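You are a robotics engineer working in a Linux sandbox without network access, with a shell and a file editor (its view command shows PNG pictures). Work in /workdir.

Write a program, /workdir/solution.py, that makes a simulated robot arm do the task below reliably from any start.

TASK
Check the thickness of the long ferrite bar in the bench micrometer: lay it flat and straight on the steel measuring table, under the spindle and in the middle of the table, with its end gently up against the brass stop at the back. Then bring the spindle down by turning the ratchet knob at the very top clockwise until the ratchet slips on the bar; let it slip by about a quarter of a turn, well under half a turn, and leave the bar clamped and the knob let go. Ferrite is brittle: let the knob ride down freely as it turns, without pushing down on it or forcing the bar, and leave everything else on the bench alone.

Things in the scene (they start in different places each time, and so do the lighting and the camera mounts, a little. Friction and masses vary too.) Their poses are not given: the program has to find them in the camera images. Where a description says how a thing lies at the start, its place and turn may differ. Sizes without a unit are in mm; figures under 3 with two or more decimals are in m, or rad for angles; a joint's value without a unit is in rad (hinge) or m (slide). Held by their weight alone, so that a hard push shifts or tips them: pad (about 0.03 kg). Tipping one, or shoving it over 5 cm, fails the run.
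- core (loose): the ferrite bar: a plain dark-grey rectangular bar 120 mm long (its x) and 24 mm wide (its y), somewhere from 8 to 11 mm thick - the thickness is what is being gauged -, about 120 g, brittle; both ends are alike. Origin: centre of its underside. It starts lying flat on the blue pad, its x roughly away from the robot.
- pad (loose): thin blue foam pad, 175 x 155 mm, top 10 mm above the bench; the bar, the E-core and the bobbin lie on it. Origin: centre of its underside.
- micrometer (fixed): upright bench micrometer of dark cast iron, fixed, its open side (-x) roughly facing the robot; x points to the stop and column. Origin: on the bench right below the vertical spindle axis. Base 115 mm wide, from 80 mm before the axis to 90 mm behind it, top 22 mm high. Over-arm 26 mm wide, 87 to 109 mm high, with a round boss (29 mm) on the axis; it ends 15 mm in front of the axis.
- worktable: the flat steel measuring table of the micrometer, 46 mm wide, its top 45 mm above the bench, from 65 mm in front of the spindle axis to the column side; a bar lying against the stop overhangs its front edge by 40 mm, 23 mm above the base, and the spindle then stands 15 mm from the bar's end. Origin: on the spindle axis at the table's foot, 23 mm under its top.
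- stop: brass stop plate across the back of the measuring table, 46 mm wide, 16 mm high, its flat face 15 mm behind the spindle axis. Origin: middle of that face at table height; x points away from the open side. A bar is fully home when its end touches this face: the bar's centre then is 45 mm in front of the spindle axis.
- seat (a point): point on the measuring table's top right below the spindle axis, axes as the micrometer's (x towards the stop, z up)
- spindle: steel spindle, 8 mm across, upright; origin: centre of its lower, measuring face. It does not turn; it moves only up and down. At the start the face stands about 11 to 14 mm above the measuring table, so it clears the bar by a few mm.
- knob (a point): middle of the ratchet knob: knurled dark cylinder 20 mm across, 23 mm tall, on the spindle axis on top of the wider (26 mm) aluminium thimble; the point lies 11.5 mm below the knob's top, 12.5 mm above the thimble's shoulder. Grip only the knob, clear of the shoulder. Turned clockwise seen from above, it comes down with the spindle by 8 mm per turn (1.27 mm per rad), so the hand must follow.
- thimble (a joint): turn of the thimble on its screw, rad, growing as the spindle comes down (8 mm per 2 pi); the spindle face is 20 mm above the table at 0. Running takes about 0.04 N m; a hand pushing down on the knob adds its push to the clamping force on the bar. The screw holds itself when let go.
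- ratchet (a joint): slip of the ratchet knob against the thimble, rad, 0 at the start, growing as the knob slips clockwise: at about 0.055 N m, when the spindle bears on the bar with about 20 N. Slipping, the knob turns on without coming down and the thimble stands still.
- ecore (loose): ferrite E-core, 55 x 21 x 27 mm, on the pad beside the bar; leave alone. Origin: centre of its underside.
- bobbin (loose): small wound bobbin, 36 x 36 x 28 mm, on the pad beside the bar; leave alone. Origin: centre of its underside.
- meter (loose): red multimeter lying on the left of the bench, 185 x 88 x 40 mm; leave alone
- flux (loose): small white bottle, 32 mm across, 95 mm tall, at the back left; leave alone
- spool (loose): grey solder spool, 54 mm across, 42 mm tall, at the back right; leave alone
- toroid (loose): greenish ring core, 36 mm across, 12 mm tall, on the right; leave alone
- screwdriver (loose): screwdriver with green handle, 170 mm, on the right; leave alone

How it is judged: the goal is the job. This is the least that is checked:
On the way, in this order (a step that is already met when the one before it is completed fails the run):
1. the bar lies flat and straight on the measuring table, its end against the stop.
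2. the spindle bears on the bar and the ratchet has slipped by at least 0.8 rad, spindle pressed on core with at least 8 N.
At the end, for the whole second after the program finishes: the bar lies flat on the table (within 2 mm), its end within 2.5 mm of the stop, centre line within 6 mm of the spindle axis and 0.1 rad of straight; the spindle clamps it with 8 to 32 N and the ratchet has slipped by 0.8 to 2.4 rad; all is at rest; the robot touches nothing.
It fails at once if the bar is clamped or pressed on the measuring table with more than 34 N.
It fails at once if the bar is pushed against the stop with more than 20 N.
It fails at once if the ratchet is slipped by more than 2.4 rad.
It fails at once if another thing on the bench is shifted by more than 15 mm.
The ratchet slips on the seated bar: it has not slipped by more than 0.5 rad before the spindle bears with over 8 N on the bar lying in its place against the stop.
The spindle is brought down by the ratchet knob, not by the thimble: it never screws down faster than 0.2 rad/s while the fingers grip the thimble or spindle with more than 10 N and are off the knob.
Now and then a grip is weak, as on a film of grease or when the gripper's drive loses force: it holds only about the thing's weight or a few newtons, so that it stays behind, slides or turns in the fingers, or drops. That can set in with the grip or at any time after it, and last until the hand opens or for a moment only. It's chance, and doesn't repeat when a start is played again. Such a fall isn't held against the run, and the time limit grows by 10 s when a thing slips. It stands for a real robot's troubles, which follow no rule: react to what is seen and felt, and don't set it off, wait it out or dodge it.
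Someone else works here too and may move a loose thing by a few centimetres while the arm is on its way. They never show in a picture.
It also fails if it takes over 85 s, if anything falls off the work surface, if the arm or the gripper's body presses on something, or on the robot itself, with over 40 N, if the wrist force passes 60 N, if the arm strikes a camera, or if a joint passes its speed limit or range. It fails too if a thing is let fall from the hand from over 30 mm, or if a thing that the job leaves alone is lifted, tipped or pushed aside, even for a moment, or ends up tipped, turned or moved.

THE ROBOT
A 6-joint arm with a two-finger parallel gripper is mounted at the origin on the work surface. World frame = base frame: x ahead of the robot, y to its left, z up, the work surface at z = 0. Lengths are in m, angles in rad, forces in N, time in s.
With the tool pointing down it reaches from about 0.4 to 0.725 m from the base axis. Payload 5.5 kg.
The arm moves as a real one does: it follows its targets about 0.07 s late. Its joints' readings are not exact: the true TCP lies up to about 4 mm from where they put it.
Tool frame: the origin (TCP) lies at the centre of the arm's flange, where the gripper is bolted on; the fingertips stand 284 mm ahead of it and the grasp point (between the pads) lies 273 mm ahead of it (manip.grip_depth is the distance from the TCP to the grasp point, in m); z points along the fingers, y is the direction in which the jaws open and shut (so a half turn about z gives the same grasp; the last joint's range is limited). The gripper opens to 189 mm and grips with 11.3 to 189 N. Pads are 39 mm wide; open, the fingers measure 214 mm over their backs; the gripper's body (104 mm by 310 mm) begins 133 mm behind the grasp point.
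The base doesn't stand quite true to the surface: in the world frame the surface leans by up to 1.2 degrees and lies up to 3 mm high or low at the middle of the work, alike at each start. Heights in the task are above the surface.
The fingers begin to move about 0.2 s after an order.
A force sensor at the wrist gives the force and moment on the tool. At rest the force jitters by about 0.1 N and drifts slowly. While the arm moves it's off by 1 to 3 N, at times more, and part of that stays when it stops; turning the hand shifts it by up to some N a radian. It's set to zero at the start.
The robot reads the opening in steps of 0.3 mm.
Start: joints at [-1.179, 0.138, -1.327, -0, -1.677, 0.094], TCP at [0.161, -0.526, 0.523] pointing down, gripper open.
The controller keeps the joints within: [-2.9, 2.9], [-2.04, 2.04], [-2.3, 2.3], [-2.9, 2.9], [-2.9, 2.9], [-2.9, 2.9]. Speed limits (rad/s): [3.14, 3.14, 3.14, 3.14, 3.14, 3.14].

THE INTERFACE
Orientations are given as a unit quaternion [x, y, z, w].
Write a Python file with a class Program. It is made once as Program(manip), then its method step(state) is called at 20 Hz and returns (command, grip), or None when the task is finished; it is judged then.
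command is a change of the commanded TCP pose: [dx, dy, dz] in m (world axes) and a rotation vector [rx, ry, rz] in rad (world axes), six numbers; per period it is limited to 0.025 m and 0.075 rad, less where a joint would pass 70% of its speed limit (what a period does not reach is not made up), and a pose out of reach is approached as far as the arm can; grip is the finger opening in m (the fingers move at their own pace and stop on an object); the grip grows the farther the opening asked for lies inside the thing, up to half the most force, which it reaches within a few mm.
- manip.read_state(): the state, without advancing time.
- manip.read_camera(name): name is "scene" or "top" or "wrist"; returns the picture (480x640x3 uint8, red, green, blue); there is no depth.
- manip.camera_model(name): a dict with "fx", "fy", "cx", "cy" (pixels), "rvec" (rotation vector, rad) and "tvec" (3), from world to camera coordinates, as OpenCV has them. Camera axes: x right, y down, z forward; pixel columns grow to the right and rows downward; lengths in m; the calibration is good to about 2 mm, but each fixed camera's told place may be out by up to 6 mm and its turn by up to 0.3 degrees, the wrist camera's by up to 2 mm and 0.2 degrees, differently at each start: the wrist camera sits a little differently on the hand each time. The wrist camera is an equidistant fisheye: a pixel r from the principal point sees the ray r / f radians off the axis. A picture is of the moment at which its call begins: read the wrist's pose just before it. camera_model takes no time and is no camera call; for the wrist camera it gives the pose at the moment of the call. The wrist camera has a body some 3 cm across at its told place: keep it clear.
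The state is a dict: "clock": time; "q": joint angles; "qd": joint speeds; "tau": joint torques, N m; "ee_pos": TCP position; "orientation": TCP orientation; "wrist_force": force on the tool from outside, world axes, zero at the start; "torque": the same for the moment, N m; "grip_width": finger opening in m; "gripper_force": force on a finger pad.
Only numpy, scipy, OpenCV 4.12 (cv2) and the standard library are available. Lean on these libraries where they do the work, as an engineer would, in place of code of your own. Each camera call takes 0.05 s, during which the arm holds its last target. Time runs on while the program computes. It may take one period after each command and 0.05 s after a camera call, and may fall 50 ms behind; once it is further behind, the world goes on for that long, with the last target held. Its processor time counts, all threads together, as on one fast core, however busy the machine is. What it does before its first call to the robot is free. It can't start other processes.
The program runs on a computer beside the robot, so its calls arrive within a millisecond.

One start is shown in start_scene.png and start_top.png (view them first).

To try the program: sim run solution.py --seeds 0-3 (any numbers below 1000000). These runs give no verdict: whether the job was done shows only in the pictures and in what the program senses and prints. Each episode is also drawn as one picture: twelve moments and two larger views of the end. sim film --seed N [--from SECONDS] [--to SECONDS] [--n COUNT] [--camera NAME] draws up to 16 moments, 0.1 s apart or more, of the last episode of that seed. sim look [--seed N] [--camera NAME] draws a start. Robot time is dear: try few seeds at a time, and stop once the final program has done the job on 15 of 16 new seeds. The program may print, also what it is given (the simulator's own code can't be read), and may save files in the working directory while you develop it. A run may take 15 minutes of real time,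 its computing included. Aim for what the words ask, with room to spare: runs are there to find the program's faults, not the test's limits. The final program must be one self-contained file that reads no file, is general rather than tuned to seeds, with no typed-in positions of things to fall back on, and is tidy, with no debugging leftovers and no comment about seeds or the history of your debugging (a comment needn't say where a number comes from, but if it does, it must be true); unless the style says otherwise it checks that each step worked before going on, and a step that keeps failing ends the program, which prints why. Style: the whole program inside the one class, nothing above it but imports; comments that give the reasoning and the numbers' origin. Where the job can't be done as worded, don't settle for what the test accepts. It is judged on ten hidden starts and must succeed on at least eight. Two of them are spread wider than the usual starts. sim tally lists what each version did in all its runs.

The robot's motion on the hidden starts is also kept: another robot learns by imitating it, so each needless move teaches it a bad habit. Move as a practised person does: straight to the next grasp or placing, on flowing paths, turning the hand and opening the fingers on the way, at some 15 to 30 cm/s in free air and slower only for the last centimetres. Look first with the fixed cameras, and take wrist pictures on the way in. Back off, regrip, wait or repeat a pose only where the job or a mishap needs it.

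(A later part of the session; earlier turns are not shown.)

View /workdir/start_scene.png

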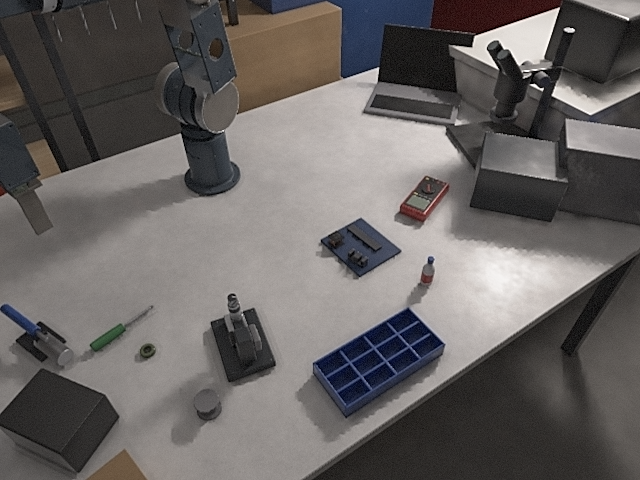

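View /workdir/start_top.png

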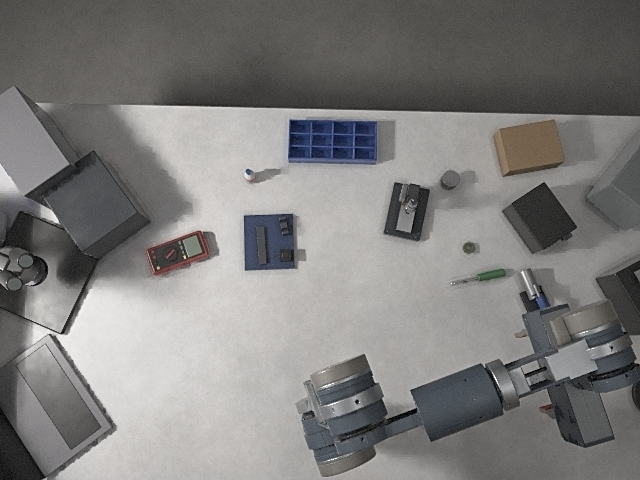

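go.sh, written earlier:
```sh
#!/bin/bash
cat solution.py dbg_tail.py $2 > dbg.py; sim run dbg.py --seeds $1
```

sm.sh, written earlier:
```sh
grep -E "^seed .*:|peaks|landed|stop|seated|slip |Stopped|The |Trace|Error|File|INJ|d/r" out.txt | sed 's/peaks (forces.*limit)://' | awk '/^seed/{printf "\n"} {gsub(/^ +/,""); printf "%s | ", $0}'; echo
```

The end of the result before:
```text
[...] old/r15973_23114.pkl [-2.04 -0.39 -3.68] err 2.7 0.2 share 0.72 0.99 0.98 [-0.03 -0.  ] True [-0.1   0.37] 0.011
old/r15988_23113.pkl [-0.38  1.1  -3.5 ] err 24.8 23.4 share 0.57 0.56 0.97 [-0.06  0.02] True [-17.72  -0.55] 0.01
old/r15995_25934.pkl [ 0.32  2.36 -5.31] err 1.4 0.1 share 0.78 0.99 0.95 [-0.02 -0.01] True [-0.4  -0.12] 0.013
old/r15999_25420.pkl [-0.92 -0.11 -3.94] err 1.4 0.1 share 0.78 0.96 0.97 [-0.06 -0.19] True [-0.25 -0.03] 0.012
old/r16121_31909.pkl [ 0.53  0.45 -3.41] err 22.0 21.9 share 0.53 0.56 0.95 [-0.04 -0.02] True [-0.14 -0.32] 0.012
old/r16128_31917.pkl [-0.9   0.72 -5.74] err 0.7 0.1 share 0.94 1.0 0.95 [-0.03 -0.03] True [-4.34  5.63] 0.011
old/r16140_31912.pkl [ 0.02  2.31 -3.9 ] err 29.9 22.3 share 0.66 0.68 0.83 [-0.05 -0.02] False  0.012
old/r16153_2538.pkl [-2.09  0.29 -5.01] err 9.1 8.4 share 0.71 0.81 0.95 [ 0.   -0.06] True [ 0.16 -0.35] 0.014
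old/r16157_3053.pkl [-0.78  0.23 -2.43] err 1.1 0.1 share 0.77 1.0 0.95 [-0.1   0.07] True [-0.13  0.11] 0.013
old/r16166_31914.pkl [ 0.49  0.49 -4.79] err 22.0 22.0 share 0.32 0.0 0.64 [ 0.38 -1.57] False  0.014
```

```bash
cd /workdir && cat -n solution.py
```

```bash
cd /workdir && ls; cat go.sh dbg_tail.py sm.sh t6.py ed.py; sim tally
```

```text
     1	from collections import deque
     2	from types import SimpleNamespace
     3	
     4	import cv2
     5	import numpy as np
     6	from scipy.ndimage import gaussian_filter1d
     7	from scipy.optimize import least_squares
     8	from scipy.spatial import ConvexHull
     9	from scipy.spatial.transform import Rotation
    10	
    11	
    12	class Program:
    13	    """Seats the ferrite bar in the bench micrometer and clamps it by the ratchet knob.
    14	
    15	    Everything is reckoned in the bench frame, which is the world frame turned by the bench's lean. A pose is
    16	    [x, y, z, yaw, pitch], pitch being positive nose down. The hand's pose is that of the point between the
    17	    fingertips, the bar's and the pad's that of the middle of their top, the micrometer's that of its origin.
    18	
    19	    The job is written as generators that yield once a period. They lay out a route, and step() moves the hand
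    20	    along it meanwhile, so the arm keeps going while pictures are worked on.
    21	
    22	    The arm's joints have much dry friction (some 24 N m at the elbow). A joint that has to reverse sticks while
    23	    the others go on, which throws the fingertips 2 to 3 mm off their line: against steel that is 30 N and more.
    24	    So no joint reverses in contact: the bar lands on the table in a shallow forward glide, and on the knob the
    25	    hand only ever goes down.
    26	    """
    27	
    28	    DT = 0.05
    29	
    30	    # The cell, which is alike at each start: calibrated by wrist pictures and by touching the pad and the table.
    31	    LEAN = Rotation.from_rotvec([-0.0045, -0.0045, 0.0])
    32	    BENCH_Z = -0.0055  # as the joints read it; touches repeat to 0.3 mm, where pictures scatter by 1 to 3 mm
    33	    SIGHT_LOW = 0.004  # the fingertips meet things this much higher than the wrist camera puts them
    34	
    35	    # Sizes from the task's description; the bar's thickness is the middle of its range.
    36	    TIP = 0.284
    37	    BAR_LENGTH, BAR_WIDTH, BAR_THICK = 0.120, 0.024, 0.0095
    38	    PAD_LENGTH, PAD_WIDTH, PAD_TOP = 0.175, 0.155, 0.010
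    39	    BASE_FRONT, BASE_BACK, BASE_WIDTH, BASE_TOP = -0.080, 0.090, 0.115, 0.022
    40	    TABLE_FRONT, TABLE_WIDTH, TABLE_TOP = -0.065, 0.046, 0.045
    41	    STOP_X = 0.015
    42	    KNOB_WIDTH = 0.020
    43	    SCREW_LEAD = 0.008 / (2 * np.pi)  # m per rad
    44	    KNOB_TOP = 0.180  # not in the description: measured by touch; it varies with the spindle's start, by 1.5 mm
    45	
    46	    FAST, NEAR, SLIDE, FEEL = 0.28, 0.12, 0.032, 0.005  # m/s: free air, last centimetres, glide, last millimetres
    47	    SWING, WIND = 1.4, 1.0  # rad/s: turning the hand freely (a command allows 1.5), turning the knob
    48	    WRIST_END = 2.82  # just inside the last joint's range of 2.9
    49	    JAWS_OPEN = 0.038  # 7 mm to spare on each side of the bar, yet well clear of its neighbours on the pad
    50	    TIP_LIFT = 0.0015  # the fingertips stay this far above the bar's underside, so that they miss pad and table
    51	    KNOB_BITE = 0.015  # of the knob's 23 mm, which leaves 9 mm to the thimble's shoulder
    52	    SLIP_GOAL = np.pi / 2
    53	
    54	    class Failed(Exception):
    55	        """A step could not be brought off; the message says why."""
    56	
    57	    def __init__(self, manip):
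    58	        self.manip = manip
    59	        window = np.hanning(10)[1:-1]  # 0.4 s of smoothing: it rounds corners and ramps the speed up and down
    60	        self.blend = window / window.sum()
    61	        self.mount = np.zeros(3)
    62	        self.clutter = np.zeros((0, 3))  # points of the things on the pad
    63	        self.forces = deque(maxlen=9)
    64	        self.spot = None  # the hand's and the bar's pose at the first grasp: a place known to be free
    65	        self.sent = None
    66	        self.job = self.work()
    67	
    68	    def step(self, state):
    69	        self.sense(state)
    70	        try:
    71	            next(self.job)
    72	        except StopIteration:
    73	            return None
    74	        except self.Failed as why:
    75	            print(f"Stopped: {why}.")
    76	            return None
    77	        return self.advance(), self.jaws
    78	
    79	    def note(self, *a):
    80	        pass
    81	
    82	    # ------------------------------------------------------------------ poses
    83	
    84	    @staticmethod
    85	    def wrap(angle, period=2 * np.pi):
    86	        return (angle + period / 2) % period - period / 2
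    87	
    88	    @staticmethod
    89	    def axes(pose):
    90	        return Rotation.from_euler("yz", [pose[4], pose[3]]).as_matrix()
    91	
    92	    def at(self, pose, x=0.0, y=0.0, z=0.0):
    93	        """The pose shifted along its own axes."""
    94	        return np.r_[pose[:3] + self.axes(pose) @ [x, y, z], pose[3:]]
    95	
    96	    def local(self, frame, point):
    97	        """Where a point (or a pose's origin) lies in the frame's axes."""
    98	        return (point[..., :3] - frame[:3]) @ self.axes(frame)
    99	
   100	    # ------------------------------------------------------------------ motion
   101	
   102	    def tool_pose(self, state):
   103	        return self.LEAN.inv().apply(state["ee_pos"]), self.LEAN.inv() * Rotation.from_quat(state["orientation"])
   104	
   105	    def sense(self, state):
   106	        self.state = state
   107	        flange, tool = self.tool_pose(state)
   108	        ahead = tool.apply([1, 0, 0])
   109	        by_joints = state["q"][0] - state["q"][5]  # tells on which turn the yaw is
   110	        yaw = by_joints + self.wrap(np.arctan2(ahead[1], ahead[0]) - by_joints)
   111	        self.hand = np.r_[flange + tool.apply([0, 0, self.TIP]), yaw, -np.arcsin(ahead[2])]
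   112	        self.force = self.LEAN.inv().apply(state["wrist_force"])
   113	        self.forces.append(self.force)
   114	        # The sensor's error wanders by some N but contact comes at once, so compare with the last half second.
   115	        self.usual = np.median(self.forces, axis=0)
   116	        self.jolt = self.force - self.usual
   117	        if self.sent is None:
   118	            self.sent = np.array(state["ee_pos"]), Rotation.from_quat(state["orientation"])
   119	            self.jaws = state["grip_width"]
   120	            self.hold(self.hand)
   121	
   122	    def hold(self, pose):
   123	        """Drop the route and aim at this pose at once."""
   124	        self.route = []
   125	        self.turn_rate = self.SWING
   126	        self.lift = 0.0  # added to the height unsmoothed, for force control
   127	        self.aim = np.array(pose)
   128	        self.trail = deque([self.aim] * len(self.blend), maxlen=len(self.blend))
   129	
   130	    def advance(self):
   131	        """Move a lead point along the route of (pose, speed) legs and aim at the smoothed trail it leaves."""
   132	        lead, left = self.trail[-1], self.DT
   133	        while self.route and left > 0:
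   134	            goal, speed = self.route[0]
   135	            way = goal - lead
   136	            need = max(np.linalg.norm(way[:3]) / speed, np.linalg.norm(way[3:]) / self.turn_rate)
   137	            lead = lead + way * left / need if need > left else self.route.pop(0)[0]
   138	            left -= need
   139	        self.trail.append(lead)
   140	        self.aim = self.blend @ np.array(self.trail) + [0, 0, self.lift, 0, 0]
   141	        flange = self.LEAN.apply(self.at(self.aim, z=self.TIP)[:3])
   142	        tool = self.LEAN * Rotation.from_euler("xyz", [np.pi, self.aim[4], self.aim[3]])
   143	        command = np.r_[flange - self.sent[0], (tool * self.sent[1].inv()).as_rotvec()]
   144	        self.sent = flange, tool
   145	        return command
   146	
   147	    @staticmethod
   148	    def curve(controls, speed):
   149	        """Legs along the Bezier curve with these control poses."""
   150	        share = np.linspace(0, 1, 17)[1:, None, None]
   151	        nodes = np.array(controls)[None]
   152	        while nodes.shape[1] > 1:
   153	            nodes = nodes[:, :-1] * (1 - share) + nodes[:, 1:] * share
   154	        return [(node, speed) for node in nodes[:, 0]]
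   155	
   156	    def moving(self):
   157	        return bool(self.route) or np.ptp(self.trail, axis=0).max() > 1e-6
   158	
   159	    def follow(self, until=lambda: False):
   160	        """Go on along the route until the condition holds (True) or the route is run out (False)."""
   161	        while not until():
   162	            if not self.moving():
   163	                return False
   164	            if np.linalg.norm(self.force) > 35:  # far above the sensor's errors, below what does harm
   165	                raise self.Failed("the hand ran into something")
   166	            yield
   167	        return True
   168	
   169	    def wait(self, seconds, until=lambda: False):
   170	        for _ in range(round(seconds / self.DT)):
   171	            if until():
   172	                return True
   173	            yield
   174	        return until()
   175	
   176	    def come_down(self, goal):
   177	        """Finish a descent by feel; False if the fingers land on something."""
   178	        yield from self.follow(lambda: self.local(goal, self.hand)[2] < 0.020)
   179	        free = self.usual[2]
   180	        # It ends 2 mm early: the hand covers those in the 0.2 s the fingers take to start.
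   181	        yield from self.follow(lambda: self.force[2] - free > 6 or np.linalg.norm(self.local(goal, self.hand)) < 0.002)
   182	        if self.force[2] - free > 6:
   183	            self.hold(self.at(self.hand, z=0.001))
   184	            return False
   185	        return True
   186	
   187	    def grip(self, width, squeeze):
   188	        """Close on a thing of this width; True once the fingers bear on it."""
   189	        self.jaws = width - squeeze
   190	        yield from self.wait(0.3)
   191	        self.free = np.median(list(self.forces)[-3:], axis=0)  # the sensor's reading just before they touch
   192	        yield from self.wait(0.7, lambda: self.state["gripper_force"] > 10)
   193	        yield from self.wait(0.1)
   194	        self.note("grip", self.state["grip_width"], self.state["gripper_force"])
   195	        return self.holding(width)
   196	
   197	    def holding(self, width):
   198	        """Fingers that have lost their thing close to the width asked for and feel nothing."""
   199	        opening = self.state["grip_width"]
   200	        return abs(opening - width) < 0.003 and (self.state["gripper_force"] > 3 or opening > width - 0.0008)
   201	
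   202	    def release(self):
   203	        self.jaws = self.JAWS_OPEN
   204	        if not (yield from self.wait(1.5, lambda: self.state["grip_width"] > self.JAWS_OPEN - 0.008)):
   205	            raise self.Failed("the fingers do not open")
   206	
   207	    # ------------------------------------------------------------------ pictures
   208	
   209	    def look(self, name="wrist"):
   210	        state = self.manip.read_state()
   211	        model = self.manip.camera_model(name)
   212	        return self.make_view(name, self.manip.read_camera(name), model, state)
   213	
   214	    def make_view(self, name, image, model, state):
   215	        turn = Rotation.from_rotvec(model["rvec"]) * self.LEAN
   216	        flange, tool = self.tool_pose(state)
   217	        eye = -turn.inv().apply(model["tvec"]) + (tool.apply(self.mount) if name == "wrist" else 0)
   218	        lens = np.array([[model["fx"], 0, model["cx"]], [0, model["fy"], model["cy"]], [0, 0, 1]])
   219	        return SimpleNamespace(image=image.astype(np.float32), wrist=name == "wrist", lens=lens, eye=eye,
   220	                               turn=turn.as_matrix(), flange=flange, tool=tool.as_matrix(), jaws=state["grip_width"])
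   221	
   222	    @staticmethod
   223	    def pixels(view, points):
   224	        """Where points show in a wrist picture."""
   225	        rays = (points - view.eye) @ view.turn.T
   226	        return cv2.fisheye.distortPoints(rays[:, None, :2] / rays[:, None, 2:], view.lens, np.zeros(4))[:, 0]
   227	
   228	    def in_sight(self, view, points):
   229	        """Which points the wrist camera sees past the hand: ahead of the 39 mm wide fingers, or between them."""
   230	        eye = (view.eye - view.flange) @ view.tool
   231	        rays = (points - view.eye) @ view.tool
   232	        crossing = eye + rays * (self.TIP - eye[2]) / rays[..., 2:]
   233	        x, y = crossing[..., 0], crossing[..., 1]
   234	        return (x > 0.022) | ((x > -0.040) & (abs(y) < view.jaws / 2 - 0.002))
   235	
   236	    @staticmethod
   237	    def plan_view(view, centre, size, step):
   238	        """The picture as seen from straight above on the level of the centre; columns are x, rows are y."""
   239	        corner = centre - np.array([1, 1, 0]) * step * (size // 2)
   240	        to_ray = view.turn @ np.c_[[step, 0, 0], [0, step, 0], corner - view.eye]
   241	        maps = (cv2.fisheye if view.wrist else cv2).initUndistortRectifyMap(
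   242	            view.lens, np.zeros(4), np.linalg.inv(to_ray), np.eye(3), (size, size), cv2.CV_32FC1)
   243	        return cv2.remap(view.image, *maps, cv2.INTER_LINEAR, borderMode=cv2.BORDER_REPLICATE)
   244	
   245	    @staticmethod
   246	    def plan_points(centre, size, step):
   247	        """The point that each pixel of such a plan view shows."""
   248	        rows, columns = (np.mgrid[:size, :size] - size // 2) * step
   249	        return centre + np.dstack([columns, rows, 0 * rows])
   250	
   251	    def find_block(self, view, centre, span, step, length, width, yaws, blue=False):
   252	        """Search a square for a dark grey (or blue) rectangle; returns a score of up to 1, and its pose.
   253	
   254	        The score counts only the direction of the edges along the four sides, not their strength or sign, so
   255	        that it holds in any light and on any ground.
   256	        """
   257	        size = int(span / step) | 1
   258	        mid = size // 2
   259	        plan = cv2.GaussianBlur(self.plan_view(view, centre, size, step), (0, 0), 0.7) + 12  # tames noise in the dark
   260	        grey = plan.mean(2)
   261	        tint = (plan[..., 2] - plan[..., 0]) / grey  # 0.2 (in glare) to 0.5 on the pad, 0 on grey things
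   262	        bench = grey > np.percentile(grey[::4, ::4], 75)
   263	        tint -= np.median(tint[bench][::16])  # the colour of the light
   264	        shades = cv2.merge([np.log(grey), 1.5 * tint])
   265	        gx, gy = (cv2.Sobel(shades, cv2.CV_32F, *order, scale=1 / 8) for order in ((1, 0), (0, 1)))
   266	        xx, yy, xy = ((a * b).sum(2) for a, b in ((gx, gx), (gy, gy), (gx, gy)))
   267	        energy = xx + yy + 0.04 ** 2  # a step of 4 % per pixel counts as half an edge
   268	        if blue:
   269	            wrong = 0.5 * np.clip((0.2 - tint) / 0.1, 0, 1)  # halved, as things lie on the pad
< truncated lines 270-633 >
... way_round(self, place, gate):
   634	        """Control poses from just above a place on the bench to a gate in front of the table.
   635	
   636	        At 85 mm the bar clears the things on the pad and the gripper's body clears the knob; the way swings out
   637	        in front of the micrometer so that the bar's end passes clear of the over-arm.
   638	        """
   639	        aside = self.local(gate, place)[1]
   640	        crest = np.r_[place[:2], self.BENCH_Z + 0.085, place[3:]]
   641	        swing = self.at(gate, x=-min(0.025, abs(aside) / 4), y=0.35 * aside, z=0.006)
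   642	        return [self.at(place, z=0.03), crest, swing, gate]
   643	
   644	    def carry(self):
   645	        """Bring the bar to the table's front edge, measuring the micrometer on the way; True if it is still held."""
   646	        gate = self.on_table(self.TABLE_FRONT - 0.01, 0.013)
   647	        way = self.way_round(self.aim, gate)
   648	        self.route = [(way[0], 0.15)] + self.curve(way, self.FAST)
   649	        yield from self.follow(lambda: self.dropped() or (
   650	            np.linalg.norm(self.hand[:2] - gate[:2]) < 0.075 and self.hand[2] > gate[2] - 0.003))
   651	        if self.dropped():
   652	            return False
   653	        self.fit_micrometer(self.look(), 30)  # the top camera may have been 2 cm out
   654	        gate = self.on_table(self.TABLE_FRONT - 0.01, 0.013)
   655	        self.route = [(gate, 0.2), (self.on_table(-0.060, 0.009), 0.06)]
   656	        yield from self.follow(lambda: self.dropped() or np.linalg.norm(self.hand[:3] - gate[:3]) < 0.014)
   657	        for reach in (10, 30, 20):
   658	            if self.dropped() or self.fit_micrometer(self.look(), reach):
   659	                return not self.dropped()
   660	            yield from self.wait(0.2)
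   661	        raise self.Failed("the wrist camera does not make out the micrometer")
   662	
   663	    def glide(self):
   664	        """Sink onto the table while going forward; True if the bar meets it about where it should.
   665	
   666	        The slope of 15 degrees keeps shoulder and elbow going forward. It ends 2.5 mm below the table as the
   667	        camera puts it, well short of the spindle. Landing that early also leaves the table's edge 20 mm or more
   668	        from the fingers, so that it turns a weakly held bar only a little.
   669	        """
   670	        self.route = [(self.on_table(-0.048, 0.006), 0.06), (self.on_table(-0.016, -0.0025), self.SLIDE)]
   671	        ahead = self.axes(self.mic)[:, 0]
   672	
   673	        def bumped():
   674	            if self.over_table()[1] > 0.003:  # up here the arm is still braking, which disturbs the sensor
   675	                return self.jolt[2] > 5 or self.jolt @ ahead < -8
   676	            return self.jolt[2] > 2.5 or min(self.jolt[2], self.forces[-2][2] - self.usual[2]) > 1.2
   677	
   678	        yield from self.follow(lambda: self.dropped() or bumped())
   679	        self.free = self.usual
   680	        self.note("landed", np.array(self.over_table()), self.jolt)
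   681	        return self.over_table()[1] < 0.004 and not self.dropped()
   682	
   683	    def slide_home(self):
   684	        """Level off and slide the bar along the table until something stops it; True if that was the stop."""
   685	        level = self.hand[2] + 0.0003
   686	        self.trail = deque((np.r_[pose[:2], level, pose[3:]] for pose in self.trail), maxlen=len(self.blend))
   687	        z = level - self.on_table(0, 0)[2]
   688	        # Feel for the stop from 5 mm before it to 3 mm beyond, which leaves the fingers 7 mm off the over-arm.
   689	        self.route = [(self.on_table(self.STOP_X - 0.005, z), self.SLIDE),
   690	                      (self.on_table(self.STOP_X + 0.003, z), self.FEEL)]
   691	        ahead = self.axes(self.mic)[:, 0]
   692	        while self.moving() and not self.dropped():
   693	            press, push = self.force[2] - self.free[2], -self.jolt @ ahead
   694	            self.lift += np.clip(4e-5 * (press - 2), 0, 3e-4)  # the arm presses with about 10 N per mm
   695	            near = self.over_table()[0] > self.STOP_X - 0.005
   696	            if push > (1.5 if near else 5 + max(press, 0) / 2):  # early on, the landing's friction is no obstacle
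   697	                self.note("stop", np.array(self.over_table()), push, press)
   698	                return near
   699	            yield
   700	        return False
   701	
   702	    def halt(self):
   703	        self.hold(np.r_[self.hand[:2], self.aim[2:]])
   704	
   705	    def put_back(self):
   706	        """Lay a bar that sits askew in the fingers back on the pad: pressed on it lightly, it turns flat."""
   707	        place, self.bar = self.spot
   708	        self.halt()
   709	        up = self.at(self.aim, x=-0.004, z=max(0.012, self.BENCH_Z + 0.06 - self.aim[2]))
   710	        self.route = [(up, self.NEAR)] + self.curve(self.way_round(place, self.at(up, x=-0.04, z=0.01))[::-1], 0.2)
   711	        self.route += [(self.at(place, z=0.012), 0.06), (place, 0.015)]
   712	        yield from self.come_down(place)
   713	        yield from self.follow()
   714	
   715	    def reseat(self):
   716	        """The bar lies on the table, but not home: glide in round it and close, which straightens it."""
   717	        middle, askew = self.local(self.mic, self.bar), self.bar[3] - self.mic[3]
   718	        end = middle[0] + self.BAR_LENGTH / 2
   719	        self.nose = 0.075  # behind its middle, where the wide open fingers stay clear of the over-arm
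   720	        self.jaws = self.JAWS_OPEN + 2 * (abs(middle[1]) + abs(askew) * self.BAR_LENGTH / 2)
   721	        behind = self.on_table(end - 0.045, 0.006)  # the elbow reverses here, still short of the table
   722	        self.route = [(np.r_[behind[:2], self.trail[-1][2], behind[3:]], self.FAST), (self.at(behind, z=0.03), 0.2),
   723	                      (behind, 0.08), (self.on_table(end, 0.0005), 0.06)]
   724	        yield from self.follow()
   725	        return (yield from self.grip(self.BAR_WIDTH, 0.002))
   726	
   727	    def rise_to_knob(self):
   728	        """Rise from the bar to above the knob, winding the wrist back; returns a picture from there."""
   729	        start = self.trail[-1]
   730	        over = self.at(self.mic, z=self.KNOB_TOP + 0.015)
   731	        over[3] = self.wound_back(over)
   732	        # The turn starts 70 mm in front of the spindle, where the fingers' backs swing clear of the thimble.
   733	        clear = self.at(self.mic, x=min(-0.07, self.local(self.mic, start)[0]), z=0.11)
   734	        high = self.at(clear, z=self.KNOB_TOP - 0.09)
   735	        high[3] += 0.5
   736	        self.route = [(self.at(start, z=0.02), 0.2), (clear, 0.25), (high, 0.25), (over, self.NEAR)]
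   737	        yield from self.follow(lambda: abs(self.hand[3] - over[3]) < 0.1)
   738	        for reach in (6, 10, 10):
   739	            view = self.look()
   740	            if self.fit_micrometer(view, reach):
   741	                return view
   742	            yield from self.wait(0.2)
   743	        raise self.Failed("the wrist camera does not make out the micrometer from above the knob")
   744	
   745	    def is_home(self):
   746	        """Well within the 2.5 mm, 6 mm and 0.1 rad that the job allows, to leave room for the camera's error."""
   747	        gap, aside, _ = self.local(self.home(), self.bar)
   748	        self.note("seated", gap, aside, self.bar[3] - self.mic[3])
   749	        return abs(gap) < 0.0018 and abs(aside) < 0.0035 and abs(self.bar[3] - self.mic[3]) < 0.06
   750	
   751	    def seat_bar(self):
   752	        """Get the bar against the stop and the hand above the knob, mending mishaps on the way."""
   753	        for _ in range(6):
   754	            if self.bar[2] > self.BENCH_Z + self.TABLE_TOP and abs(self.bar[4]) < 0.03:
   755	                ready = yield from self.reseat()
   756	            else:
   757	                ready = ((yield from self.pick_up()) and abs(self.bar[4]) < 0.03
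   758	                         and (yield from self.carry()) and (yield from self.glide()))
   759	            felt = ready and (yield from self.slide_home())
   760	
   761	            # A bar that caught on the spindle is not let go there: its middle is hardly past the table's edge.
   762	            if ready and self.over_table()[0] > self.STOP_X - 0.007:
   763	                self.halt()
   764	                yield from self.release()
   765	                seen = self.find_on_table((yield from self.rise_to_knob()))
   766	                if self.is_home() if seen else felt:
   767	                    return
   768	                print("The bar does not lie home: trying again.")
   769	                if not seen:
   770	                    yield from self.search_bar(self.home())
   771	                continue
   772	            if not self.dropped():
   773	                print("The bar sits askew in the fingers: laying it down to grip it anew.")
   774	                yield from self.put_back()
   775	            else:
   776	                print("The bar is not in the fingers: looking for it.")
   777	            self.route = []
   778	            if self.jaws < self.BAR_WIDTH and np.linalg.norm(self.hand[:2] - self.bar[:2]) < 0.04:
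   779	                yield from self.release()  # it has stayed behind, and the next grasp's own looks will find it
   780	            else:
   781	                yield from self.search_bar(self.hand)
   782	        raise self.Failed("the bar could not be seated in six tries")
   783	
   784	    # ------------------------------------------------------------------ the knob
   785	
   786	    def wound_back(self, pose):
   787	        """The yaw at this place that leaves the last joint its whole range for turning clockwise."""
   788	        swing = np.arctan2(pose[1], pose[0]) - np.arctan2(self.hand[1], self.hand[0])
   789	        return self.state["q"][0] + swing + self.WRIST_END - 0.02
   790	
   791	    def turn_knob(self, slip):
   792	        """Turn the gripped knob as far as is needed or this grip allows; returns the ratchet's slip so far.
   793	
   794	        The torque step at which the ratchet slips (0.015 N m) is lost in the sensor's drift, but the height is
   795	        read finely: whatever the knob turns without coming down is slip. The white line on the knob shows
   796	        whether it turns with the fingers at all.
   797	        """
   798	        mark = self.knob_mark()
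   799	        end = self.aim.copy()
   800	        end[3] = self.state["q"][0] - self.WRIST_END
   801	        self.turn_rate = self.WIND
   802	        self.route = [(end, self.NEAR)]
   803	        track, carried = [self.hand], slip
   804	        checked, checked_slip = self.hand[3], slip
   805	        yaw = self.aim[3]
   806	        while True:
   807	            # Follow the screw, faster if the knob pulls and not at all against 2 N; once it slips, only if pulled.
   808	            press = self.force[2] - self.free[2]
   809	            pace = np.clip((1 if slip < 0.4 else 0) - press / 2, 0, 2.5)
   810	            self.lift -= (yaw - self.aim[3]) * self.SCREW_LEAD * pace
   811	            yaw = self.aim[3]
   812	            yield
   813	            if np.linalg.norm(self.force - self.free) > 25:
   814	                raise self.Failed("the knob jams the hand")
   815	            # Reckon from where the knob was last 0.4 mm higher, so that small errors do not add up.
   816	            track.append(self.hand)
   817	            higher = [pose for pose in track if pose[2] > self.hand[2] + 0.0004]
   818	            since = higher[-1] if higher else track[0]
   819	            slip = since[3] - self.hand[3] - (since[2] - self.hand[2]) / self.SCREW_LEAD + (0 if higher else carried)
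   820	            if slip + self.hand[3] - self.trail[-1][3] > self.SLIP_GOAL:
   821	                self.route = []  # what is left in the trail makes up the rest
   822	            done = not self.moving()
   823	            if done or checked - self.hand[3] > 1.0 and self.route:
   824	                slid = self.wrap(self.knob_mark() - mark)
   825	                turned = max(checked - self.hand[3] - slid, 0)
   826	                self.note("turn", slip, slid, press)
   827	                if slid > 0.3:
   828	                    print("The fingers slid on the knob: gripping it anew.")
   829	                    self.hold(self.aim)
   830	                    # Unless it slipped already, the spindle may have met the bar anywhere in this stretch.
   831	                    return checked_slip + (turned if checked_slip > 0.2 else turned / 2)
   832	                if done:
   833	                    return slip
   834	                checked, checked_slip = self.hand[3], slip
   835	
   836	    def clamp_bar(self):
   837	        grasp = self.at(self.mic, z=self.KNOB_TOP - self.KNOB_BITE)
   838	        grasp[3] = self.wound_back(grasp)
   839	        self.route = [(np.r_[grasp[:2], grasp[2] + 0.022, grasp[3:]], self.NEAR), (grasp, 0.05)]
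   840	        if not (yield from self.come_down(grasp)):
   841	            raise self.Failed("the fingers landed on the knob")
   842	        slip = 0.0
   843	        for _ in range(5):
   844	            if (yield from self.grip(self.KNOB_WIDTH, 0.001)):
   845	                slip = yield from self.turn_knob(slip)
   846	            self.note("slip", slip)
   847	            self.hold(self.aim)
   848	            yield from self.release()
   849	            if slip > self.SLIP_GOAL - 0.3:
   850	                break
   851	            gap_left = 0.006 - (grasp[2] - self.hand[2])  # at the most: 14 mm less 8 at the start
   852	            if gap_left < -0.003:
   853	                raise self.Failed("the spindle comes down without meeting the bar")
   854	            # Wind back as far as the wrist lacks range for the rest.
   855	            needed = self.SLIP_GOAL + 0.3 - slip + (max(gap_left, 0) / self.SCREW_LEAD if slip < 0.7 else 0)
   856	            left = self.WRIST_END - self.state["q"][5]
   857	            back = np.clip(needed - left, 0, 2 * self.WRIST_END - left)
   858	            self.route = [(self.aim + [0, 0, 0, back, 0], self.NEAR)]
   859	            yield from self.follow()
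   860	        else:
   861	            raise self.Failed("the ratchet could not be made to slip in five grips")
   862	        self.route = [(self.at(self.aim, z=self.KNOB_BITE + 0.02), self.NEAR)]
   863	        yield from self.follow()
   864	        yield from self.wait(0.2)
   865	        print(f"The bar is clamped; the ratchet slipped by about {slip:.2f} rad.")
   866	
   867	    def work(self):
   868	        self.calibrate_mount()
   869	        yield from self.survey()
   870	        yield from self.seat_bar()
   871	        yield from self.clamp_bar()
```

```text
a0.py
a1.py
a2.py
a3.py
a4.py
a5.py
a6.py
a7.py
cu.png
cu.py
d
dbg.py
dbg_tail.py
ed.py
go.sh
jl.py
kin.py
lg.py
looks
old
out.txt
pics
probe0.py
probe1.py
pv.py
sm.sh
solution.py
start_scene.png
start_top.png
t0.py
t1.py
t2.py
t3.py
t4.py
t5.py
t6.py
tail_both.py
tail_close.py
tail_inj.py
tail_poke.py
tail_short.py
tail_touch.py
v-90.png
v.png
v1.png
v1.py
v233.png
#!/bin/bash
cat solution.py dbg_tail.py $2 > dbg.py; sim run dbg.py --seeds $1


import pickle, os, time
_P = Program
class Program(_P):
    def __init__(s, m):
        s.D = dict(pics=[], log=[], notes=[]); s.t0=time.time()
        super().__init__(m)
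    def make_view(s, name, image, model, state):
        s.D['pics'].append((name, image, model, state, s.mount.copy()))
        v = super().make_view(name, image, model, state); v.index = len(s.D['pics']) - 1
        return v
    def note(s, tag, *a):
        np.set_printoptions(precision=4, suppress=True, linewidth=200)
        a = [x.index if isinstance(x, SimpleNamespace) else [p[1] for p in x] if isinstance(x, list) else x for x in a]
        s.D['notes'].append((s.state['clock'], tag, a))
        print(f"{s.state['clock']:.2f}", tag, *[round(x,4) if isinstance(x,float) else x for x in a if not isinstance(x, list)])
    def step(s, st):
        try: r = super().step(st)
        except Exception:
            import traceback; print(traceback.format_exc()); r = None
        s.D['log'].append(dict(st, hand=s.hand, aim=s.aim, lift=s.lift, jaws=s.jaws, force=s.force))
        if r is None:
            name = f"d/r{int(time.time())%100000:05d}_{os.getpid()}.pkl"; print(name)
            pickle.dump(s.D, open(name, 'wb'))
        return r
grep -E "^seed .*:|peaks|landed|stop|seated|slip |Stopped|The |Trace|Error|File|INJ|d/r" out.txt | sed 's/peaks (forces.*limit)://' | awk '/^seed/{printf "\n"} {gsub(/^ +/,""); printf "%s | ", $0}'; echo
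import pickle,glob,time,sys,numpy as np
from solution import Program
np.set_printoptions(precision=2,suppress=True,linewidth=200)
rng=np.random.default_rng(0)
for f in sorted(glob.glob('old/r1[56]*')):
    D=pickle.load(open(f,'rb')); N=D['notes']; P=D['pics']
    M=[a for _,g,a in N if g=='mic']
    if len(M)<3: continue
    p=Program(None); p.sense(P[0][3]); S={}; p.note=lambda t,*a:S.__setitem__(t,a)
    p.look=lambda:p.make_view(*P[0][:4]); p.calibrate_mount()
    true=M[1][1].copy(); true[2]=p.BENCH_Z; v=[p.make_view(*P[m[0]][:4]) for m in M[:3]]
    E=[];T=0
    for k in range(12):
        a=k*np.pi/6; p.mic=true+[.022*np.cos(a),.022*np.sin(a),0,rng.uniform(-.07,.07),0]
        t=time.time(); p.fit_micrometer(v[0],30); T=max(T,time.time()-t); e1=np.hypot(*(p.mic-true)[:2])*1e3; s1=S['mic'][2]
        p.fit_micrometer(v[1],10); E.append((e1,s1,np.hypot(*(p.mic-true)[:2])*1e3,S['mic'][2]))
    E=np.array(E); p.fit_micrometer(v[2],6); s3=S['mic'][2]; d=p.local(M[2][1],p.mic)*1e3
    ok=p.find_on_table(v[2])
    print(f,p.mount*1e3,'err',E[:,0].max().round(1),E[:,2].max().round(1),'share',E[:,1].min().round(2),E[:,3].min().round(2),round(s3,2),d[:2],ok,p.local(p.home(),p.bar)[:2]*1e3 if ok else '',round(T,3))
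s=open('solution.py').read()
def rep(a,b):
    global s
    assert s.count(a)==1,(s.count(a),a)
    s=s.replace(a,b)
def between(a,b,new):
    global s
    i=s.index(a); j=s.index(b,i); s=s[:i]+new+s[j:]
def save(): open('solution.py','w').write(s)
version 1, probe0.py: 2 runs, on seeds 0-1; peak wrist force 0 N, highest fall 0 mm, largest shift of a thing to be left alone 0 mm
version 2, probe1.py: 2 runs, on seeds 0-1; peak wrist force 6 N, highest fall 0 mm, largest shift of a thing to be left alone 1 mm
version 3, dbg.py: 1 runs, on seeds 0; peak wrist force 33 N, highest fall 0 mm, largest shift of a thing to be left alone 0 mm
version 4, dbg.py: 3 runs, on seeds 0-2; peak wrist force 60 N, highest fall 0 mm, largest shift of a thing to be left alone 2 mm
version 5, dbg.py: 3 runs, on seeds 0-2; peak wrist force 0 N, highest fall 0 mm, largest shift of a thing to be left alone 0 mm
version 6, dbg.py: 3 runs, on seeds 0-2; peak wrist force 13 N, highest fall 0 mm, largest shift of a thing to be left alone 1 mm
version 7, dbg.py: 6 runs, on seeds 3-8; peak wrist force 12 N, highest fall 5 mm, largest shift of a thing to be left alone 1 mm
version 8, dbg.py: 6 runs, on seeds 3,7,9-10,101,121; peak wrist force 16 N, highest fall 0 mm, largest shift of a thing to be left alone 1 mm
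version 9, dbg.py: 6 runs, on seeds 0-2,4-6; peak wrist force 16 N, highest fall 48 mm, largest shift of a thing to be left alone 2 mm
version 10, dbg.py: 16 runs, on seeds 200-215; peak wrist force 13 N, highest fall 0 mm, largest shift of a thing to be left alone 6 mm
version 11, dbg.py: 4 runs, on seeds 200,210-212; peak wrist force 8 N, highest fall 0 mm, largest shift of a thing to be left alone 0 mm
The program as it stands hasn't run.
```

```bash
cd /workdir && sed -n 270,460p solution.py
```

```bash
cd /workdir && sed -n 460,634p solution.py
```

View /workdir/start_top.png

```text
        else:
            bright = grey / np.median(grey[bench][::16])
            wrong = np.clip(np.maximum((abs(tint - 0.05) - 0.15) / 0.15, (bright - 0.7) / 0.2), 0, 1)
        field = cv2.merge([(xx - yy) / energy, 2 * xy / energy, wrong.astype(np.float32)])
        ground = self.plan_points(centre, size, step)
        if view.wrist:
            field[~self.in_sight(view, ground)] = 0, 0, 0.2
        field[abs(np.hypot(ground[..., 0], ground[..., 1]) - 0.56) > 0.27] = 0, 0, 1  # 0.1 m beyond the arm's reach

        a, b = round(length / 2 / step), round(width / 2 / step)
        best = -np.inf, None
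        for yaw in yaws:
            warp = cv2.getRotationMatrix2D((mid, mid), np.degrees(yaw), 1)
            cos, sin, wrong = cv2.split(cv2.warpAffine(field, warp, (size, size), borderValue=(0, 0, 1)))
            crosswise = cv2.addWeighted(cos, np.cos(2 * yaw), sin, np.sin(2 * yaw), 0)
            sides = -cv2.blur(crosswise, (2 * a - 1, 1))[:, a:-a]
            ends = cv2.blur(crosswise, (1, 2 * b - 1))[b:-b]
            rim = np.array([sides[:-2 * b], sides[2 * b:], ends[:, :-2 * a], ends[:, 2 * a:]])
            score = 0.75 * rim.mean(0) + 0.25 * rim.min(0) - cv2.blur(wrong, (2 * a - 3, 2 * b - 3))[b:-b, a:-a]
            _, top, _, (u, v) = cv2.minMaxLoc(score)
            if top > best[0]:
                best = top, self.at(np.r_[centre, yaw, 0], (u + a - mid) * step, (v + b - mid) * step)
        return best

    @staticmethod
    def edge(start, end, outward, count):
        """Marks along a straight edge of a model, each a point, the edge's direction and the way out."""
        along = np.subtract(end, start)
        return np.array([[point, along / np.linalg.norm(along), outward] for point in np.linspace(start, end, count)])

    def box_outline(self, view, pose, front, back, width, top, bottom):
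        """Marks on a box's outline: the top edges, but the bottom edge of a face that the camera sees."""
        eye, half, marks = self.local(pose, view.eye), width / 2, []
        for side, x in ((-1, front), (1, back)):
            z = bottom if side * eye[1] > half else top
            marks.append(self.edge([front + 0.006, side * half, z], [back - 0.006, side * half, z], [0, side, 0], 20))
            z = bottom if side * (eye[0] - x) > 0 else top
            marks.append(self.edge([x, -0.8 * half, z], [x, 0.8 * half, z], [side, 0, 0], 12))
        return np.vstack(marks)

    def find_edges(self, view, shade, marks, reach, least):
        """Near each mark, the pixel where the shade rises most steeply outward, the way out, and if it counts."""
        spot = self.pixels(view, marks[:, 0])
        along, out = (self.pixels(view, marks[:, 0] + 1e-3 * marks[:, k]) - spot for k in (1, 2))
        along /= np.linalg.norm(along, axis=1, keepdims=True)
        normal = along[:, ::-1] * [1, -1]
        normal *= np.sign((out * normal).sum(1, keepdims=True))
        steps = np.arange(-reach, reach + 0.1, 0.25)
        lines = spot[:, None] + steps[:, None] * normal[:, None]
        profile = np.mean([cv2.remap(shade, np.float32(lines + k * along[:, None]), None, cv2.INTER_LINEAR,
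                                     borderMode=cv2.BORDER_REPLICATE) for k in range(-2, 3)], axis=0)
        slope = 4 * gaussian_filter1d(profile, 3, axis=1, order=1, mode="nearest")
        peak = slope.argmax(1)
        good = (slope.max(1) > least) & (peak > 0) & (peak < len(steps) - 1)
        return spot + steps[peak, None] * normal, normal, good

    def place(self, pose, marks):
        placed = marks @ self.axes(pose).T
        placed[:, 0] += pose[:3]
        return placed

    def fit(self, view, guess, rounds, on_hand=False):
        """Fit a model to the edges in a wrist picture; returns its pose and the share of the marks in view it meets.

        Each round is a search reach in pixels and a list of (shade, marks, least slope). A thing on the bench has
        a known height, so x, y and yaw are fitted; a part of the hand has a known yaw, so x, y and z are.
        """
        pose = np.array(guess)
        free, unit = ([0, 1, 2], [1e-3, 1e-3, 3e-3]) if on_hand else ([0, 1, 3], [1e-3, 1e-3, 1e-2])

        def misses(change):
            moved = pose.copy()
            moved[free] += change * unit
            return ((self.pixels(view, points @ self.axes(moved).T + moved[:3]) - spots) * normals).sum(1)

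        for reach, parts in rounds:
            found, in_view = [], 0
            for shade, marks, least in parts:
                placed = self.place(pose, marks)
                spot, normal, good = self.find_edges(view, shade, placed, reach, least)
                shown = ((spot > 4) & (spot < np.array(shade.shape[::-1]) - 5)).all(1)
                shown &= on_hand | self.in_sight(view, placed[:, 0])
                in_view += shown.sum()
                found.append(np.c_[marks[:, 0], spot, normal][good & shown])
            points, spots, normals = np.split(np.vstack(found), [3, 5], axis=1)
            if len(points) < 12:
                return guess, 0.0
            # The slight pull toward no change settles what the edges in view leave open.
            best = least_squares(lambda change: np.r_[misses(change), 0.05 * change], np.zeros(3), loss="cauchy",
                                 f_scale=max(0.5, reach / 5), xtol=1e-3, ftol=1e-3, max_nfev=20)
            pose[free] += best.x * unit
        return pose, (abs(best.fun[:-3]) < 1.3).sum() / in_view

    def calibrate_mount(self):
        """The wrist camera sits up to 2 mm off: find by how much from where it shows the red finger pads."""
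        view = self.look()
        red, green = view.image[..., 0], view.image[..., 1]
        half, low, thick = 0.0173, 0.002, 0.003  # the red part's half width, lower rim and thickness, from pictures
        marks = []
        for side in (-1, 1):
            face, back = side * view.jaws / 2, side * (view.jaws / 2 + thick)
            marks += [self.edge([-0.012, face, low], [0.012, face, low], [0, 0, -1], 10),
                      self.edge([half, back, 0.007], [half, back, 0.030], [1, 0, 0], 6),
                      self.edge([-half, face, 0.007], [-half, face, 0.030], [-1, 0, 0], 6)]
        parts = [((green - red) / (green + red + 10), np.vstack(marks), 0.01)]
        pose, share = self.fit(view, self.hand, [(7, parts), (3, parts)], on_hand=True)
        self.note("mount", view, pose, share, parts)
        if share > 0.5:
            self.mount = (self.hand[:3] - pose[:3]) @ view.tool
        self.mount[2] -= self.SIGHT_LOW

    def fit_pad(self, view):
        """Measure the pad from above and note what lies on it."""
        _, pose = self.find_block(view, self.pad[:3], 0.33, 0.004, self.PAD_LENGTH, self.PAD_WIDTH,
                                  self.pad[3] + np.linspace(-0.4, 0.4, 13), blue=True)
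        marks = self.box_outline(view, pose, -self.PAD_LENGTH / 2, self.PAD_LENGTH / 2, self.PAD_WIDTH, 0,
                                 -self.PAD_TOP)
        parts = [(view.image[..., 0].copy(), marks, 4.0)]
        pose, share = self.fit(view, pose, [(8, parts), (3, parts)])
        self.note("pad", view, pose, share, parts)
        if share < 0.6:
            return
        self.pad = pose
        plan = cv2.GaussianBlur(self.plan_view(view, pose[:3], 121, 0.002), (0, 0), 0.7) + 12
        tint = (plan[..., 2] - plan[..., 0]) / plan.mean(2)
        ground = self.plan_points(pose[:3], 121, 0.002)
        on_pad = (abs(self.local(pose, ground)[..., :2]) < [0.085, 0.075]).all(2) & self.in_sight(view, ground)
        self.clutter = ground[on_pad & (tint < 0.4 * np.median(tint[on_pad]))]  # not blue, even in shadow

    def fit_bar(self, view, pose, reach, shown=0.07):
        """Refine a pose of the bar by its outline up to x = shown; returns it and the share of marks met.

        The bar may lie on any ground, so its edges are taken to be where the colour departs from its own.
        """
        inner = self.place(pose, self.edge([-0.05, 0, 0], [shown - 0.02, 0, 0], [0, 0, 1], 40))[:, 0]
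        colour = cv2.remap(view.image, np.float32(self.pixels(view, inner)[None]), None, cv2.INTER_LINEAR)[0]
        unlike = view.image - np.median(colour, axis=0)
        brighter, bluer = cv2.split(cv2.transform(unlike, np.array([[1, 1, 1], [-4, 0, 4]]) / 3))
        marks = self.box_outline(view, pose, -self.BAR_LENGTH / 2, self.BAR_LENGTH / 2, self.BAR_WIDTH, 0,
                                 -self.BAR_THICK)
        parts = [(cv2.magnitude(brighter, bluer), marks[marks[:, 0, 0] < shown], 1.5)]
        pose, share = self.fit(view, pose, [(reach, parts), (3, parts)])
        self.note("bar", view, pose, share, parts)
        return pose, share

    def fit_micrometer(self, view, reach):
        """Refine the micrometer's pose from its dark base and bright table; True if the picture bore it out."""
        grey = cv2.cvtColor(view.image, cv2.COLOR_RGB2GRAY)
        rounding = 0.0005  # the casting's rounded edges draw its outline in a little
        base = self.box_outline(view, self.mic, self.BASE_FRONT + rounding, self.BASE_BACK - rounding,
                                self.BASE_WIDTH - 2 * rounding, self.BASE_TOP - 0.001, 0.001)
        base = base[abs(base[:, 0, 1]) > 0.02]  # bar and column hide the middle of the ends
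        x, y, z = self.TABLE_FRONT, self.TABLE_WIDTH / 2, self.TABLE_TOP
        table = np.vstack([self.edge([x + 0.003, s * y, z], [-0.025, s * y, z], [0, s, 0], 8) for s in (-1, 1)]
                          + [self.edge([x, s * 0.015, z], [x, s * 0.021, z], [-1, 0, 0], 3) for s in (-1, 1)])
        rough = [(grey, base, 5.0)]
        fine = rough + [(-grey, table, 2.0)]
        pose, share = self.fit(view, self.mic, [(reach, rough), (max(reach // 3, 4), rough), (3, fine)])
        self.note("mic", view, pose, share, fine)
        if share > 0.55:
            self.mic = pose
        return share > 0.55

    def knob_mark(self):
        """Bearing, from the hand's x axis, of the white line on top of the gripped knob."""
        view = self.look()
        centre = view.flange + view.tool @ [0, 0, self.TIP - self.KNOB_BITE]
        grey = self.plan_view(view, centre, 81, 0.00025).mean(2)
        bearings, ridges = np.arange(0, 360, 2), []
        for bearing in bearings:
            # A bright band 2 mm wide from 2.5 to 8 mm out, up to 1.5 mm aside, as the knob is not quite central.
            turned = cv2.warpAffine(grey, cv2.getRotationMatrix2D((40, 40), float(bearing), 1), grey.shape)
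            bands = turned[20:61, 50:72].reshape(41, 2, -1).mean(2)
            ridge = bands[14:27] - np.maximum(bands[7:20], bands[21:34])
            ridges.append(ridge.min(1).max())  # both its halves must stand out, which fixes the direction
        best = np.radians(bearings[gaussian_filter1d(ridges, 2, mode="wrap").argmax()])
        bearing = self.wrap(best - np.arctan2(view.tool[1, 0], view.tool[0, 0]))
        self.note("mark", view, bearing, float(max(ridges)))
        return bearing

    # ------------------------------------------------------------------ finding things

    def survey(self):
        """Find micrometer, pad and bar in the top picture, to about a centimetre."""
        for _ in range(3):
            view = self.look("top")
            ahead = np.array([0.55, 0, self.BENCH_Z])  # the middle of the arm's reach
            yaws = np.arange(-np.pi / 2, np.pi / 2, 0.07)
            # The base's outline is made of top and bottom edges, so it shows a little low and large.
            mic_score, base = self.find_block(view, ahead + [0, 0, 0.018], 1.2, 0.004, 0.172, 0.118, yaws[5:-5])
            self.mic = self.at(base, x=-(self.BASE_FRONT + self.BASE_BACK) / 2, z=-0.018)
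```

```text
            self.mic = self.at(base, x=-(self.BASE_FRONT + self.BASE_BACK) / 2, z=-0.018)
            pad_score, self.pad = self.find_block(view, ahead + [0, 0, self.PAD_TOP], 1.2, 0.0055, self.PAD_LENGTH,
                                                  self.PAD_WIDTH, yaws, blue=True)
            bar_score, self.bar = self.find_block(view, self.at(self.pad, z=self.BAR_THICK)[:3], 0.27, 0.002,
                                                  self.BAR_LENGTH, self.BAR_WIDTH,
                                                  self.pad[3] + np.arange(-np.pi / 2, np.pi / 2, 0.05))
            self.face_away()
            self.note("survey", mic_score, self.mic, pad_score, self.pad, bar_score, self.bar)
            if min(mic_score, pad_score, bar_score) > 0.25:
                return
            yield
        raise self.Failed("the top camera does not show the micrometer, the pad and the bar")

    def face_away(self):
        """Both ends of the bar are alike: call that one its front which takes the least turning to seat."""
        bearing = (np.arctan2(self.bar[1], self.bar[0]) + self.mic[3]) / 2
        yaw = bearing + self.wrap(self.bar[3] - bearing, np.pi)
        self.bar[3:] = yaw, self.bar[4] * np.cos(yaw - self.bar[3])

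    def ground(self, points):
        """Height of the bench, or of the pad, base or table on it, under these points."""
        height = np.zeros(len(points))
        for frame, front, back, width, top in (
                (self.pad, -self.PAD_LENGTH / 2, self.PAD_LENGTH / 2, self.PAD_WIDTH, self.PAD_TOP),
                (self.mic, self.BASE_FRONT, self.BASE_BACK, self.BASE_WIDTH, self.BASE_TOP),
                (self.mic, self.TABLE_FRONT, self.STOP_X + 0.01, self.TABLE_WIDTH, self.TABLE_TOP)):
            x, y, _ = self.local(frame, points).T
            height[(x > front) & (x < back) & (abs(y) < width / 2)] = top
        return self.BENCH_Z + height

    def at_rest(self, pose):
        """Height and pitch of a bar lying here: it rests on the stretch of the ground's hull under its middle."""
        level = np.r_[pose[:4], 0]
        ahead = self.axes(level)[:, 0]
        underside = self.at(pose, z=-self.BAR_THICK)[:3]
        run = np.linspace(-0.5, 0.5, 120) * self.BAR_LENGTH * np.cos(pose[4])
        profile = np.c_[run, self.ground(underside + run[:, None] * ahead)]
        faces = ConvexHull(np.vstack([profile, [0, -1]])).equations
        forward, up, offset = min(faces[faces[:, 1] > 0.1], key=lambda face: -face[2] / face[1])
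        return self.at(np.r_[underside[:2], -offset / up, pose[3], np.arctan2(forward, up)], z=self.BAR_THICK)

    def track_bar(self, view):
        """Find the bar again near where it was, allowing for someone having moved it; True if it is there."""
        fits = [self.fit_bar(view, self.at_rest(self.bar), 5)]
        if fits[0][1] < 0.9 and abs(self.bar[4]) < 0.03:  # the search is for a bar that lies flat
            score, pose = self.find_block(view, self.bar[:3], 0.27, 0.002, self.BAR_LENGTH, self.BAR_WIDTH,
                                          self.bar[3] + np.linspace(-0.6, 0.6, 25))
            self.note("track", score, pose)
            if score > 0.3:
                fits.append(self.fit_bar(view, self.at_rest(pose), 6))
        pose, share = max(fits, key=lambda fit: fit[1])
        if share > 0.6:
            self.bar = self.at_rest(pose)
        return share > 0.6

    def home(self):
        return self.at(self.mic, x=self.STOP_X - self.BAR_LENGTH / 2, z=self.TABLE_TOP + self.BAR_THICK)

    def find_on_table(self, view):
        """Look for the bar on the table, by its near end, as the over-arm hides the rest; True if it is there."""
        # Any farther from the stop than 20 mm, and it would have toppled off.
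        fits = [self.fit_bar(view, self.at(self.home(), x=-back), 7, shown=-0.012) for back in (0, 0.008, 0.016)]
        pose, share = max(fits, key=lambda fit: fit[1])
        if share > 0.72:  # the sides alone, without the end, come to 0.57
            self.bar = pose
        return share > 0.72

    def search_bar(self, lost_at):
        """After a mishap: rise above everything, spread the fingers out of the camera's way, and look all round."""
        yield from self.release()
        for back in (0.06, 0.13):
            post = self.at(np.r_[lost_at[:2], self.BENCH_Z + self.KNOB_TOP + 0.025, lost_at[3], 0], x=-back)
            post[:2] *= max(1, 0.33 / np.hypot(*post[:2]))  # this high, the arm folds in that far
            self.route = [(np.r_[self.trail[-1][:2], post[2], self.trail[-1][3:]], self.FAST), (post, self.FAST)]
            yield from self.follow(lambda: self.hand[2] > post[2] - 0.025)
            self.jaws = 0.14
            yield from self.follow()
            view = self.look()
            if self.find_on_table(view):
                return
            finds = []
            # Height and apparent length: on the bench or pad, leaning on the base, leaning on the table.
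            for z, length in ((0.014, 0.120), (0.022, 0.118), (0.032, 0.108)):
                _, pose = self.find_block(view, np.r_[lost_at[:2], self.BENCH_Z + z], 0.42, 0.0025, length,
                                          self.BAR_WIDTH, np.arange(0, np.pi, 0.05))
                for reach in (9, 5):
                    pose, share = self.fit_bar(view, self.at_rest(self.at_rest(pose)), reach)
                finds.append((share, pose))
            share, self.bar = max(finds, key=lambda find: find[0])
            if share > 0.72:
                self.face_away()
                return
        raise self.Failed("the bar is nowhere to be seen")

    # ------------------------------------------------------------------ the bar

    def plan_grasp(self):
        """Choose where to grip the bar and how far to open for it; returns the hand's pose, which is upright.

        Best is the middle, where the bar's weight does not try to turn it in the fingers. The grasp moves toward
        the near end, or the fingers open less, if they would come down on a neighbour, or if the gripper's body
        (104 by 310 mm, and down here lower than the knob) would come within 15 mm of the knob.
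        """
        level = np.r_[self.bar[:4], 0]
        knob, things = self.local(level, self.mic), self.local(level, self.clutter)

        def hindrance(choice):
            jaws, back = choice
            fingers = (abs(things[:, 0] + back) < 0.023) & (abs(things[:, 1]) < jaws / 2 + 0.015)
            body = abs(knob[0] + back) < 0.077 and abs(knob[1]) < 0.180
            return max(fingers.sum() - 2, 0) + 1000 * body  # a stray point or two is noise

        choices = [(jaws, back) for jaws in (self.JAWS_OPEN, 0.031) for back in np.linspace(0, 0.04, 9)]
        self.jaws, back = min(choices, key=hindrance)
        deeper = min(0.03 * abs(self.bar[4]), 0.004)  # there is room under a leaning bar, and its height is less sure
        return np.r_[self.at(self.bar, x=-back, z=self.TIP_LIFT - self.BAR_THICK - deeper)[:4], 0]

    def pick_up(self):
        """Come down on the bar, correcting by wrist pictures on the way, and grip it; True if it is held."""
        start, grasp = self.trail[-1], self.plan_grasp()
        above = np.r_[grasp[:2], max(start[2], grasp[2] + 0.07), grasp[3:]]
        controls = [start, above, self.at(grasp, x=-0.01, z=0.07)]
        if np.linalg.norm(start[:2] - grasp[:2]) > 0.25:
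            # From afar: bow outward to stay within reach, stay above the knob, and arrive from a little
            # behind, so that the fingers do not hide the bar.
            above = self.at(grasp, x=-0.05, z=0.30)
            bow = (start + above) / 2
            bow[:2] *= np.sqrt(np.hypot(*start[:2]) * np.hypot(*above[:2])) / np.hypot(*bow[:2])
            controls[1:2] = [bow, above]
        self.route = self.curve(controls, self.FAST)
        yield from self.follow(lambda: 0.06 < self.hand[2] - grasp[2] < 0.17)
        view = self.look()
        yield
        if self.spot is None:
            self.fit_pad(view)
            yield
        self.track_bar(view)
        own = abs(self.local(self.bar, self.clutter)[:, :2]) < [self.BAR_LENGTH / 2 + 0.006, self.BAR_WIDTH / 2 + 0.005]
        self.clutter = self.clutter[~own.all(1)]

        # The last look is from close by. If it finds the bar moved, go over it and look again.
        grasp = self.plan_grasp()
        for _ in range(4):
            self.route = [(self.at(grasp, x=-0.005, z=0.06), 0.2), (self.at(grasp, z=0.035), self.NEAR)]
            yield from self.follow(lambda: np.linalg.norm(self.local(grasp, self.hand)) < 0.065)
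            if not self.track_bar(self.look()):
                return False
            aimed, grasp = grasp, self.plan_grasp()
            if np.linalg.norm(grasp[:2] - aimed[:2]) < 0.006 and abs(grasp[3] - aimed[3]) < 0.08:
                break
        else:
            return False
        self.nose = self.BAR_LENGTH / 2 - self.local(self.bar, grasp)[0]  # from the fingers to the front end
        self.note("grasp", self.nose, self.jaws, len(self.clutter))
        self.route = [(self.at(grasp, z=0.025), self.NEAR), (self.at(grasp, z=0.010), 0.08), (grasp, 0.04)]
        if not (yield from self.come_down(grasp)):
            return False
        if self.spot is None:
            self.spot = grasp, self.bar
        return (yield from self.grip(self.BAR_WIDTH, 0.002))  # up to some 60 N

    def on_table(self, end, z):
        """The hand's pose that puts the bar's front end at this x of the micrometer, this high above the table."""
        return self.at(self.mic, x=end - self.nose, z=self.TABLE_TOP + self.TIP_LIFT + z)

    def over_table(self):
        """The reverse of on_table: the x of the held bar's front end, and its height above the table."""
        x, _, z = self.local(self.on_table(0, 0), self.hand)
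        return x, z

    def dropped(self):
        return not self.holding(self.BAR_WIDTH)

    def way_round(self, place, gate):
        """Control poses from just above a place on the bench to a gate in front of the table.
```

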